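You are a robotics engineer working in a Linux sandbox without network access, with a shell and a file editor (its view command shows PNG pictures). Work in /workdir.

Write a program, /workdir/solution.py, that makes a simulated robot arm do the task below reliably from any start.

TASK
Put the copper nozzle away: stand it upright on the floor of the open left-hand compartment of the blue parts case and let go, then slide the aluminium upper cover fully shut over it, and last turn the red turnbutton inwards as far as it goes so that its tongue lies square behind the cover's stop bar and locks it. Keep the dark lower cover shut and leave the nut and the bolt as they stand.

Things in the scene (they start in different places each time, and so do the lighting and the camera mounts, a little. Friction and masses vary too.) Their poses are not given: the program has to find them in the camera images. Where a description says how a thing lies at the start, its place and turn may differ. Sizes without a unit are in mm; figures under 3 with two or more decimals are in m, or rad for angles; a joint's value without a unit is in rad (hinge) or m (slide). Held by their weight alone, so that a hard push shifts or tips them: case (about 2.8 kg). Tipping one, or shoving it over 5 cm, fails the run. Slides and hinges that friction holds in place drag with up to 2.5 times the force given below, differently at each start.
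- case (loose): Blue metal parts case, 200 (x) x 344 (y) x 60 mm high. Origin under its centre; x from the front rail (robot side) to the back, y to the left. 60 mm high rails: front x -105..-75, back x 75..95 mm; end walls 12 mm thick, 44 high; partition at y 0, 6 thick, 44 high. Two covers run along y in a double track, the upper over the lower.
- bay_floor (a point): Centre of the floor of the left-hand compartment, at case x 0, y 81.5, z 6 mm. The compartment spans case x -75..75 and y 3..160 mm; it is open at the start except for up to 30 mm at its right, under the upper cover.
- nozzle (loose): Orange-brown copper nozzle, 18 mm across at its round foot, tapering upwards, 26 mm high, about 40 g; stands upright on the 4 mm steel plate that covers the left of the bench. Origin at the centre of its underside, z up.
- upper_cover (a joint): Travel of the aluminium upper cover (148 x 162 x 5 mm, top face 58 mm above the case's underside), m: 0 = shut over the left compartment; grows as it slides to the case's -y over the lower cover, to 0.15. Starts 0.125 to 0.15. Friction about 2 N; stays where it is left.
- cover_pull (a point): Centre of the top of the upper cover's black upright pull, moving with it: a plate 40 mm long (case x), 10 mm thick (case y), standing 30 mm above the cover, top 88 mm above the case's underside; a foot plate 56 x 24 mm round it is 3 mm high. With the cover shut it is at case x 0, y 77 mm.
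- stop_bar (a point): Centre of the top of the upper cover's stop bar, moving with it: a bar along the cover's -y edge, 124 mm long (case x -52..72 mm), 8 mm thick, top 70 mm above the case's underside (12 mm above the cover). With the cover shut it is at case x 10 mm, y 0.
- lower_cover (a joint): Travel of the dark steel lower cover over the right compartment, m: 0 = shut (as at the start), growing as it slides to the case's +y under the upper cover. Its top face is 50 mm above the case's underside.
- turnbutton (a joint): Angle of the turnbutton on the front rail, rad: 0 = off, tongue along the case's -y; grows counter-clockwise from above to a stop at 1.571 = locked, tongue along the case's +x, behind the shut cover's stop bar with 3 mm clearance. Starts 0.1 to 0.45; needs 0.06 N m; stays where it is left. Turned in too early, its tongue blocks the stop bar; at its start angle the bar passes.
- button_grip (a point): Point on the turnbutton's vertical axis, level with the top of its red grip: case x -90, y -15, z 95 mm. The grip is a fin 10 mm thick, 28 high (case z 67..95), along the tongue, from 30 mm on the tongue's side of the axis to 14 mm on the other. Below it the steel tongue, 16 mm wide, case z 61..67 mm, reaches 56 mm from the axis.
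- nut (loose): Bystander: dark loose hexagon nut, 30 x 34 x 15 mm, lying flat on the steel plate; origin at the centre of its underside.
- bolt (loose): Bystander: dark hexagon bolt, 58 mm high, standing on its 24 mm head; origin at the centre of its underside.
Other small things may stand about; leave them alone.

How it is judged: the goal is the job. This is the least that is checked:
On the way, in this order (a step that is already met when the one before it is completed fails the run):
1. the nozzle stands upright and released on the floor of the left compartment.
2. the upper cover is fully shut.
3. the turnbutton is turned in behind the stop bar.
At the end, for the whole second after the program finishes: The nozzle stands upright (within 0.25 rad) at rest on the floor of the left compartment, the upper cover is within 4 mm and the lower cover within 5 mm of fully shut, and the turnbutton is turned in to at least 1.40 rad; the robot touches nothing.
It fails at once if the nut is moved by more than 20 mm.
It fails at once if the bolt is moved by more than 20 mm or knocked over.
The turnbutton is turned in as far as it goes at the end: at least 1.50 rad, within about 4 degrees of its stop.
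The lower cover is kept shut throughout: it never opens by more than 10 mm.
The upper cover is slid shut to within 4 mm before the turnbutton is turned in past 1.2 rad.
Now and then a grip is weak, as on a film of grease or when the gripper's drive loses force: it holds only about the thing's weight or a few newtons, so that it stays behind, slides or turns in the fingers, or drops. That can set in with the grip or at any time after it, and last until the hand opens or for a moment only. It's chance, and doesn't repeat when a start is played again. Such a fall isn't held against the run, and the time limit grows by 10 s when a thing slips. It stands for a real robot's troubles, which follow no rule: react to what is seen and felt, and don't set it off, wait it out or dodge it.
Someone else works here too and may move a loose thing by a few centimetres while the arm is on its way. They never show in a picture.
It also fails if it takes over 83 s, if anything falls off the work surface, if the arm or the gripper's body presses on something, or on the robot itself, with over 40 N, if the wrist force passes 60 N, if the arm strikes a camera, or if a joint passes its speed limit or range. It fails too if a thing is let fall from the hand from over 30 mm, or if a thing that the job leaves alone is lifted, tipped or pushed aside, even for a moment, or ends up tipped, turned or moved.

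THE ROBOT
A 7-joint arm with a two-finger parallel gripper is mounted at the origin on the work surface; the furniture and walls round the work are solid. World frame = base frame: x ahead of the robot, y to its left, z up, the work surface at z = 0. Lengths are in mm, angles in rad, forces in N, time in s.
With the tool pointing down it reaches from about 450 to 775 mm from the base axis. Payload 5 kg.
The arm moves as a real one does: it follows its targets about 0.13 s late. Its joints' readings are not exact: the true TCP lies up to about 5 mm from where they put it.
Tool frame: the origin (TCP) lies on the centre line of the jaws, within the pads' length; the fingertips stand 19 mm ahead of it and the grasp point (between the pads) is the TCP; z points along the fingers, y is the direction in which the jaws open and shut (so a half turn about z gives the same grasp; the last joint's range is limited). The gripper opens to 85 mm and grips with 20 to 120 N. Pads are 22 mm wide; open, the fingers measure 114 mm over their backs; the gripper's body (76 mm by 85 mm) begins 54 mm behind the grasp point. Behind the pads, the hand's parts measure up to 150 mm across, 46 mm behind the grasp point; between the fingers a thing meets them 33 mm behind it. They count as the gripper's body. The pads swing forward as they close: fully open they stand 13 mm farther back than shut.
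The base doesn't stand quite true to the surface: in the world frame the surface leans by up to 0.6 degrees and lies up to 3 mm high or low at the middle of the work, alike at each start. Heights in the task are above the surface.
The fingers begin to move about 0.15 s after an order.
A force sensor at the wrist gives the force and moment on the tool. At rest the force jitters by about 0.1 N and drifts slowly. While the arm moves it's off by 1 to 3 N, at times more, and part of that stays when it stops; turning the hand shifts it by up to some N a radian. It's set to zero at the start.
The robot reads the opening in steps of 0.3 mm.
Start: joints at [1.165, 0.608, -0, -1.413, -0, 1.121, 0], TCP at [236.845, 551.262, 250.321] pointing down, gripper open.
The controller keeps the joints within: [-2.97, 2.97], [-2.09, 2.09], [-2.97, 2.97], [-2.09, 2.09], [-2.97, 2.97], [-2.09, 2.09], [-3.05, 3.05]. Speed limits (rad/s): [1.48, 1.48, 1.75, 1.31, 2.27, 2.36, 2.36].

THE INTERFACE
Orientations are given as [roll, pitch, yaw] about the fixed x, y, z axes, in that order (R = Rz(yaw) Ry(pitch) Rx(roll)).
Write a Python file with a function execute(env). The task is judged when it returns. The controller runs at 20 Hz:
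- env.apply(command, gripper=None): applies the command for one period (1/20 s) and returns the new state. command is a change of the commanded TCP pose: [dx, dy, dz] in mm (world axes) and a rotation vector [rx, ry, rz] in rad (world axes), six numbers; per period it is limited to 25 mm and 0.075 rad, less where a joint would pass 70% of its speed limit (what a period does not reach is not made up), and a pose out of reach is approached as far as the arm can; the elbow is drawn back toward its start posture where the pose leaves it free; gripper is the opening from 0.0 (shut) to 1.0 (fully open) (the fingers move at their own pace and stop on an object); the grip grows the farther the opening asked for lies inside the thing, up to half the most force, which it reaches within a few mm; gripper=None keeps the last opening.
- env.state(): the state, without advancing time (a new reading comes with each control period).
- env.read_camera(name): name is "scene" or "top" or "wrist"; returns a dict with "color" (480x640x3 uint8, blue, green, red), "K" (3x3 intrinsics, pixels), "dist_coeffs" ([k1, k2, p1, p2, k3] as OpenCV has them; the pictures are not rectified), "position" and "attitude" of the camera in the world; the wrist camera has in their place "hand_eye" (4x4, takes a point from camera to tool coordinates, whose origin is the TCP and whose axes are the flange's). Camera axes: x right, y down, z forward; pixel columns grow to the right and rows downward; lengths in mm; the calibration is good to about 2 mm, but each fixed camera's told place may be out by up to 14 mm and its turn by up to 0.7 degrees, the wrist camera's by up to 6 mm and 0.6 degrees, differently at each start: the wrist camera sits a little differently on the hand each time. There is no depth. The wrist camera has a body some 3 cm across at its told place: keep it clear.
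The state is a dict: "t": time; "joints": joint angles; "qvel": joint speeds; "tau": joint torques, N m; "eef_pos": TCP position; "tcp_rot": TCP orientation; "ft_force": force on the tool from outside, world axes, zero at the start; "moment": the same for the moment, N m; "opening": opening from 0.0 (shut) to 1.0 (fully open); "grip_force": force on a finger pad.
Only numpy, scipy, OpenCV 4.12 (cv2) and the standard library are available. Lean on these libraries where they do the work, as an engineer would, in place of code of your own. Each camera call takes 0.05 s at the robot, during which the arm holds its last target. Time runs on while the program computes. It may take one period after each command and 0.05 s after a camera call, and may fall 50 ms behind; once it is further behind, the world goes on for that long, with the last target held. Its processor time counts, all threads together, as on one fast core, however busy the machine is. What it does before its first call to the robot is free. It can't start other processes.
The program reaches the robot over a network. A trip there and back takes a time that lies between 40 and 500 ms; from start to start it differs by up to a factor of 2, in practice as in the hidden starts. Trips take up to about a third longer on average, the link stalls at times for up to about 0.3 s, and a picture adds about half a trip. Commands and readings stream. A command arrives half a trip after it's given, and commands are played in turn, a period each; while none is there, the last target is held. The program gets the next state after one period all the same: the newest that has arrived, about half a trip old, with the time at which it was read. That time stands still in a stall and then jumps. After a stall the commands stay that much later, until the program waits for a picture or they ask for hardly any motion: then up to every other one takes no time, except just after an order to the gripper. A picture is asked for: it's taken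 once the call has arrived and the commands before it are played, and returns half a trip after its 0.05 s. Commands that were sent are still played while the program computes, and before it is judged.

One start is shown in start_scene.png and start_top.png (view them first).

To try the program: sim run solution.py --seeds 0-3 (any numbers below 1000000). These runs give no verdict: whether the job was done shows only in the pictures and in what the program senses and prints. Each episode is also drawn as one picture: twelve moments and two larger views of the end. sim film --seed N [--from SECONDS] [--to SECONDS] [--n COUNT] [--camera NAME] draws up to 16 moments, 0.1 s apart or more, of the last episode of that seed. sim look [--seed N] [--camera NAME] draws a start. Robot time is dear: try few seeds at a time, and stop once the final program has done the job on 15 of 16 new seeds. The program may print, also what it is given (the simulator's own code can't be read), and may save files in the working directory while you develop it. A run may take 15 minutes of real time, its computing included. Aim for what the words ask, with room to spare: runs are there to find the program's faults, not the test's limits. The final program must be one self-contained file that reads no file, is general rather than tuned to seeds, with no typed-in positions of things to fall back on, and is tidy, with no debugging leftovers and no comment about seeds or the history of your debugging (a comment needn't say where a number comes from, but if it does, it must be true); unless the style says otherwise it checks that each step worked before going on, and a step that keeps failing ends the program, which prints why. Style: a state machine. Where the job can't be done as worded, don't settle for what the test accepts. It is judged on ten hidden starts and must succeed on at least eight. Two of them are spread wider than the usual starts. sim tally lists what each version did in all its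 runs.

View /workdir/start_scene.png

View /workdir/start_top.png

```bash
cd /workdir; ls -la; sim --help; sim run --help; sim look --help; sim film --help; nproc; python3 -V
```

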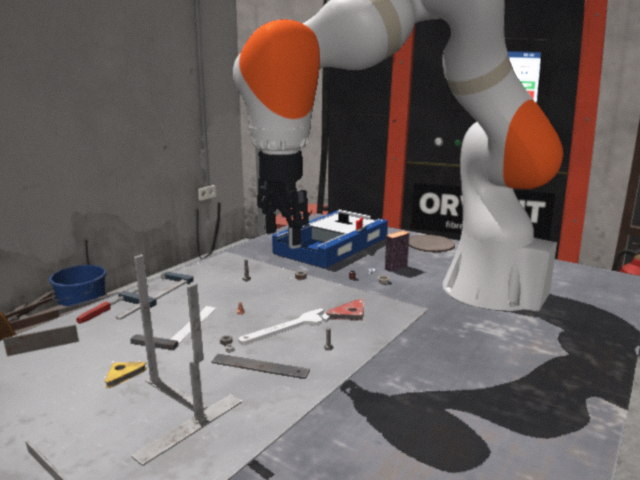

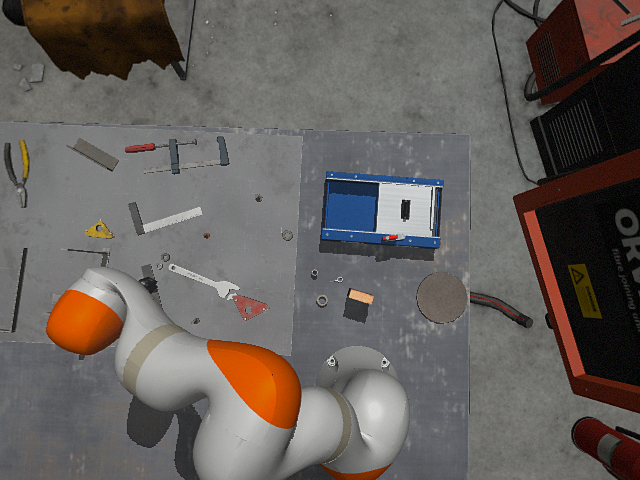

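```text
total 972
drwxr-xr-x  3 agent agent   4096 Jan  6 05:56 .
drwxr-xr-x 23 root  root    4096 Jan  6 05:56 ..
drwxr-xr-x  2 agent agent   4096 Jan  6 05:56 pics
-rw-r--r--  1 agent agent 464549 Jan  1  1970 start_scene.png
-rw-r--r--  1 agent agent 515166 Jan  1  1970 start_top.png
usage: sim [-h] {run,look,film,tally} ...

positional arguments:
  {run,look,film,tally}

options:
  -h, --help            show this help message and exit
usage: sim run [-h] [--seeds SEEDS] [--film] program

positional arguments:
  program

options:
  -h, --help     show this help message and exit
  --seeds SEEDS
  --film
usage: sim look [-h] [--seed SEED] [--camera CAMERA]

options:
  -h, --help       show this help message and exit
  --seed SEED
  --camera CAMERA
usage: sim film [-h] [--seed SEED] [--from START] [--to STOP] [--n N]
                [--camera CAMERA]

options:
  -h, --help       show this help message and exit
  --seed SEED
  --from START
  --to STOP
  --n N
  --camera CAMERA
4
Python 3.13.15
```

```bash
cd /workdir; for s in 1 2 3 4 5 6; do sim look --seed $s --camera top; done; sim look --seed 1 --camera wrist; ls pics; sim tally; python3 -c "import matplotlib; print('mpl')"; pip list 2>/dev/null
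```

```text
picture: /workdir/pics/look_1.png
picture: /workdir/pics/look_2.png
picture: /workdir/pics/look_3.png
picture: /workdir/pics/look_4.png
picture: /workdir/pics/look_5.png
picture: /workdir/pics/look_6.png
picture: /workdir/pics/look_7.png
look_1.png
look_2.png
look_3.png
look_4.png
look_5.png
look_6.png
look_7.png
no runs yet
Traceback (most recent call last):
  File "<string>", line 1, in <module>
    import matplotlib; print('mpl')
    ^^^^^^^^^^^^^^^^^
ModuleNotFoundError: No module named 'matplotlib'
```

```bash
cd /workdir; python3 -c "
import cv2,numpy as np
ims=[cv2.imread(f'pics/look_{i}.png') for i in range(1,8)]
print([i.shape for i in ims])
cv2.imwrite('m.png',np.vstack([np.hstack(ims[0:3]),np.hstack(ims[3:6])]))
"
```

View /workdir/m.png

View /workdir/pics/look_7.png

```text
[(480, 640, 3), (480, 640, 3), (480, 640, 3), (480, 640, 3), (480, 640, 3), (480, 640, 3), (480, 640, 3)]
```

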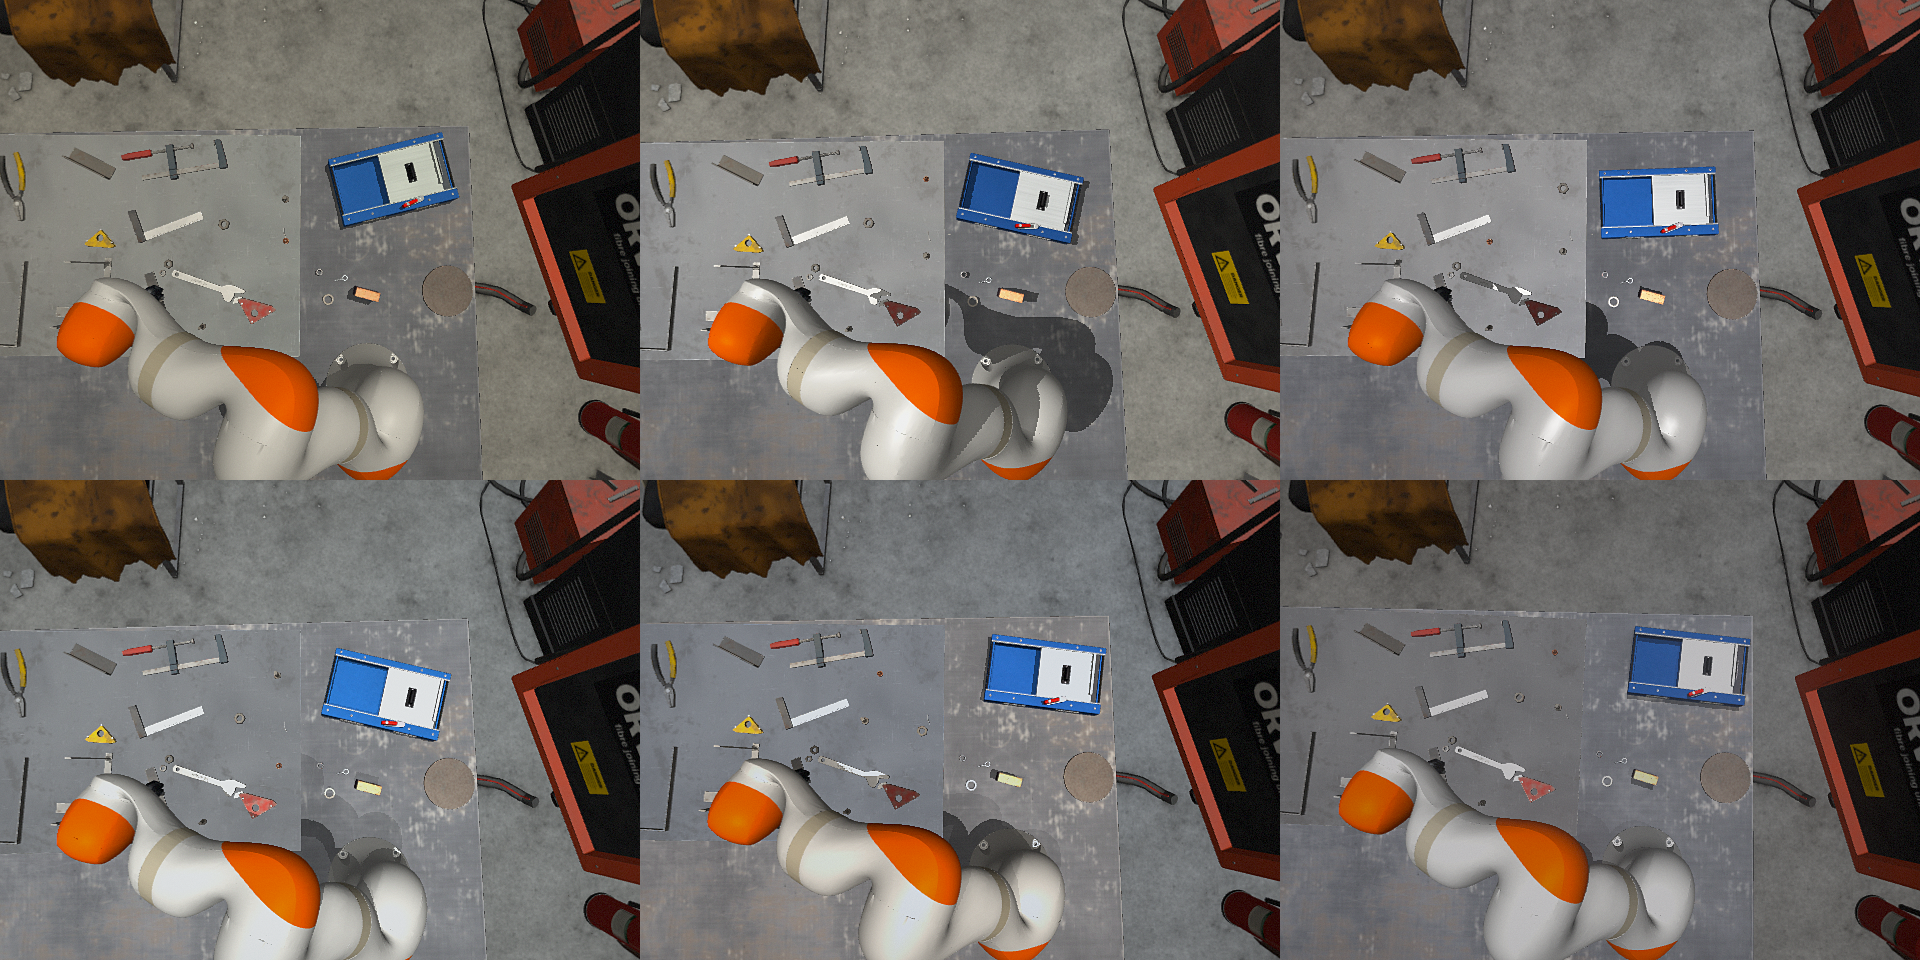

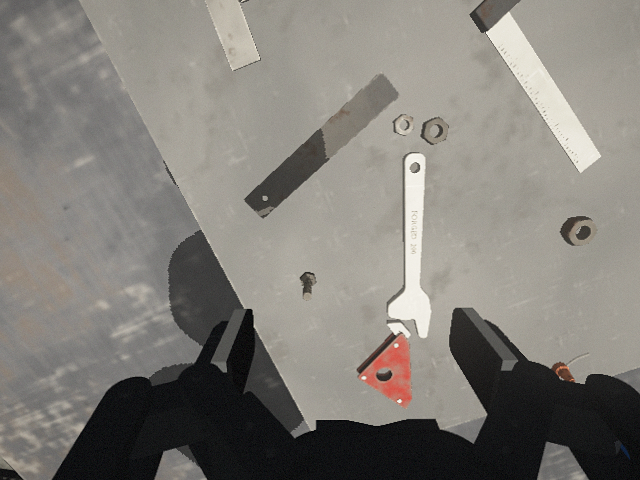

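```bash
cd /workdir; mkdir -p d; cat > probe.py <<'E'
import numpy as np, pickle, time
def execute(env):
    np.set_printoptions(precision=4,suppress=True,linewidth=150)
    s=env.state(); print(s)
    out={'s':s}
    for n in ('top','scene','wrist'):
        c=env.read_camera(n); out[n]=c
        print(n,{k:v for k,v in c.items() if k!='color'}, env.state()['t'])
    for i in range(6):
        print(env.apply([0]*6)['t'],end=' ')
    pickle.dump(out,open('d/p0_%d.pkl'%(time.time()*1000%1e8),'wb'))
E
time sim run probe.py --seeds 1-2; ls d
```

```text
seed 1: ran (2.04 s)
  peaks (forces smoothed over 0.04 s; joint_speed as a share of its limit): {'wrist_N': 0.03, 'joint_speed': 0.0}
  printed:
    {'t': 0.0, 'joints': array([ 1.165 ,  0.6078,  0.    , -1.4132,  0.    ,  1.1206, -0.    ]), 'qvel': array([-0.0035, -0.0002,  0.0043,  0.003 ,  0.0024,  0.0027,  0.0016]), 'tau': array([  0.1979, -58.2762,  -0.4413,  23.8295,  -0.6283,   0.0171,   0.006 ]), 'eef_pos': array([236.8425, 551.2594, 250.3178]), 'tcp_rot': array([-3.1416,  0.    ,  1.165 ]), 'ft_force': array([0., 0., 0.]), 'moment': array([ 0.0039, -0.0089,  0.0026]), 'grip_force': 0.0, 'opening': 1.001592505854801}
    top {'K': array([[506.107 ,   0.    , 323.4111],
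           [  0.    , 506.107 , 232.3935],
           [  0.    ,   0.    ,   1.    ]]), 'dist_coeffs': array([0.0023, 0.    , 0.    , 0.    , 0.    ]), 'position': array([ 336.7178,  140.4023, 1508.2617]), 'attitude': array([-3.0738, -0.0003, -1.5898])} 0.1
    scene {'K': array([[526.8281,   0.    , 321.4229],
           [  0.    , 526.8281, 242.4118],
           [  0.    ,   0.    ,   1.    ]]), 'dist_coeffs': array([-0.0988,  0.    ,  0.    ,  0.    ,  0.    ]), 'position': array([-299.1953, 1272.0987,  532.5035]), 'attitude': array([-1.8967,  0.0096, -2.5348])} 0.225
    wrist {'K': array([[340.2442,   0.    , 318.1317],
           [  0.    , 340.2442, 238.3584],
           [  0.    ,   0.    ,   1.    ]]), 'dist_coeffs': array([-0.0161,  0.    ,  0.    ,  0.    ,  0.    ]), 'hand_eye': array([[  -0.0003,   -0.9511,   -0.3088,   79.2256],
           [   1.    ,   -0.0002,   -0.0001,  -18.5624],
           [   0.    ,   -0.3088,    0.9511, -122.7863],
           [   0.    ,    0.    ,    0.    ,    1.    ]])} 0.375
    0.425 0.475 0.525 0.575 0.625 0.675 
seed 2: ran (2.24 s)
  peaks (forces smoothed over 0.04 s; joint_speed as a share of its limit): {'wrist_N': 0.03, 'joint_speed': 0.0}
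  printed:
    {'t': 0.0, 'joints': array([ 1.165 ,  0.6078,  0.    , -1.4132, -0.    ,  1.1206,  0.    ]), 'qvel': array([ 0.0022,  0.0013,  0.0024, -0.0032,  0.0019,  0.0008,  0.0004]), 'tau': array([  0.1969, -58.2823,  -0.4512,  23.8215,  -0.6324,   0.015 ,  -0.0011]), 'eef_pos': array([236.8377, 551.2627, 250.3197]), 'tcp_rot': array([3.1416, 0.    , 1.165 ]), 'ft_force': array([0., 0., 0.]), 'moment': array([ 0.001 ,  0.0051, -0.0028]), 'grip_force': 0.0, 'opening': 1.001592505854801}
    top {'K': array([[506.107 ,   0.    , 323.4111],
           [  0.    , 506.107 , 232.3935],
           [  0.    ,   0.    ,   1.    ]]), 'dist_coeffs': array([0.0023, 0.    , 0.    , 0.    , 0.    ]), 'position': array([ 329.8785,  129.097 , 1546.0599]), 'attitude': array([-3.0506,  0.0064, -1.6014])} 0.2333
    scene {'K': array([[526.8281,   0.    , 321.4229],
           [  0.    , 526.8281, 242.4118],
           [  0.    ,   0.    ,   1.    ]]), 'dist_coeffs': array([-0.0988,  0.    ,  0.    ,  0.    ,  0.    ]), 'position': array([-326.0743, 1257.5296,  538.0854]), 'attitude': array([-1.9034,  0.003 , -2.5437])} 0.3917
    wrist {'K': array([[340.2442,   0.    , 318.1317],
           [  0.    , 340.2442, 238.3584],
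           [  0.    ,   0.    ,   1.    ]]), 'dist_coeffs': array([-0.0161,  0.    ,  0.    ,  0.    ,  0.    ]), 'hand_eye': array([[  -0.0003,   -0.9511,   -0.3088,   79.2232],
           [   1.    ,   -0.0002,   -0.0001,  -18.5669],
           [   0.    ,   -0.3088,    0.9511, -122.7871],
           [   0.    ,    0.    ,    0.    ,    1.    ]])} 0.5667
    0.6167 0.6667 0.7083 0.7583 0.8167 0.8583 
seed 1 drawn, picture: /workdir/pics/film_2_1.png
seed 2 drawn, picture: /workdir/pics/film_2_2.png
2 run
p0_15094826.pkl
p0_15094950.pkl

real	0m24.136s
user	0m0.055s
sys	0m0.028s
```

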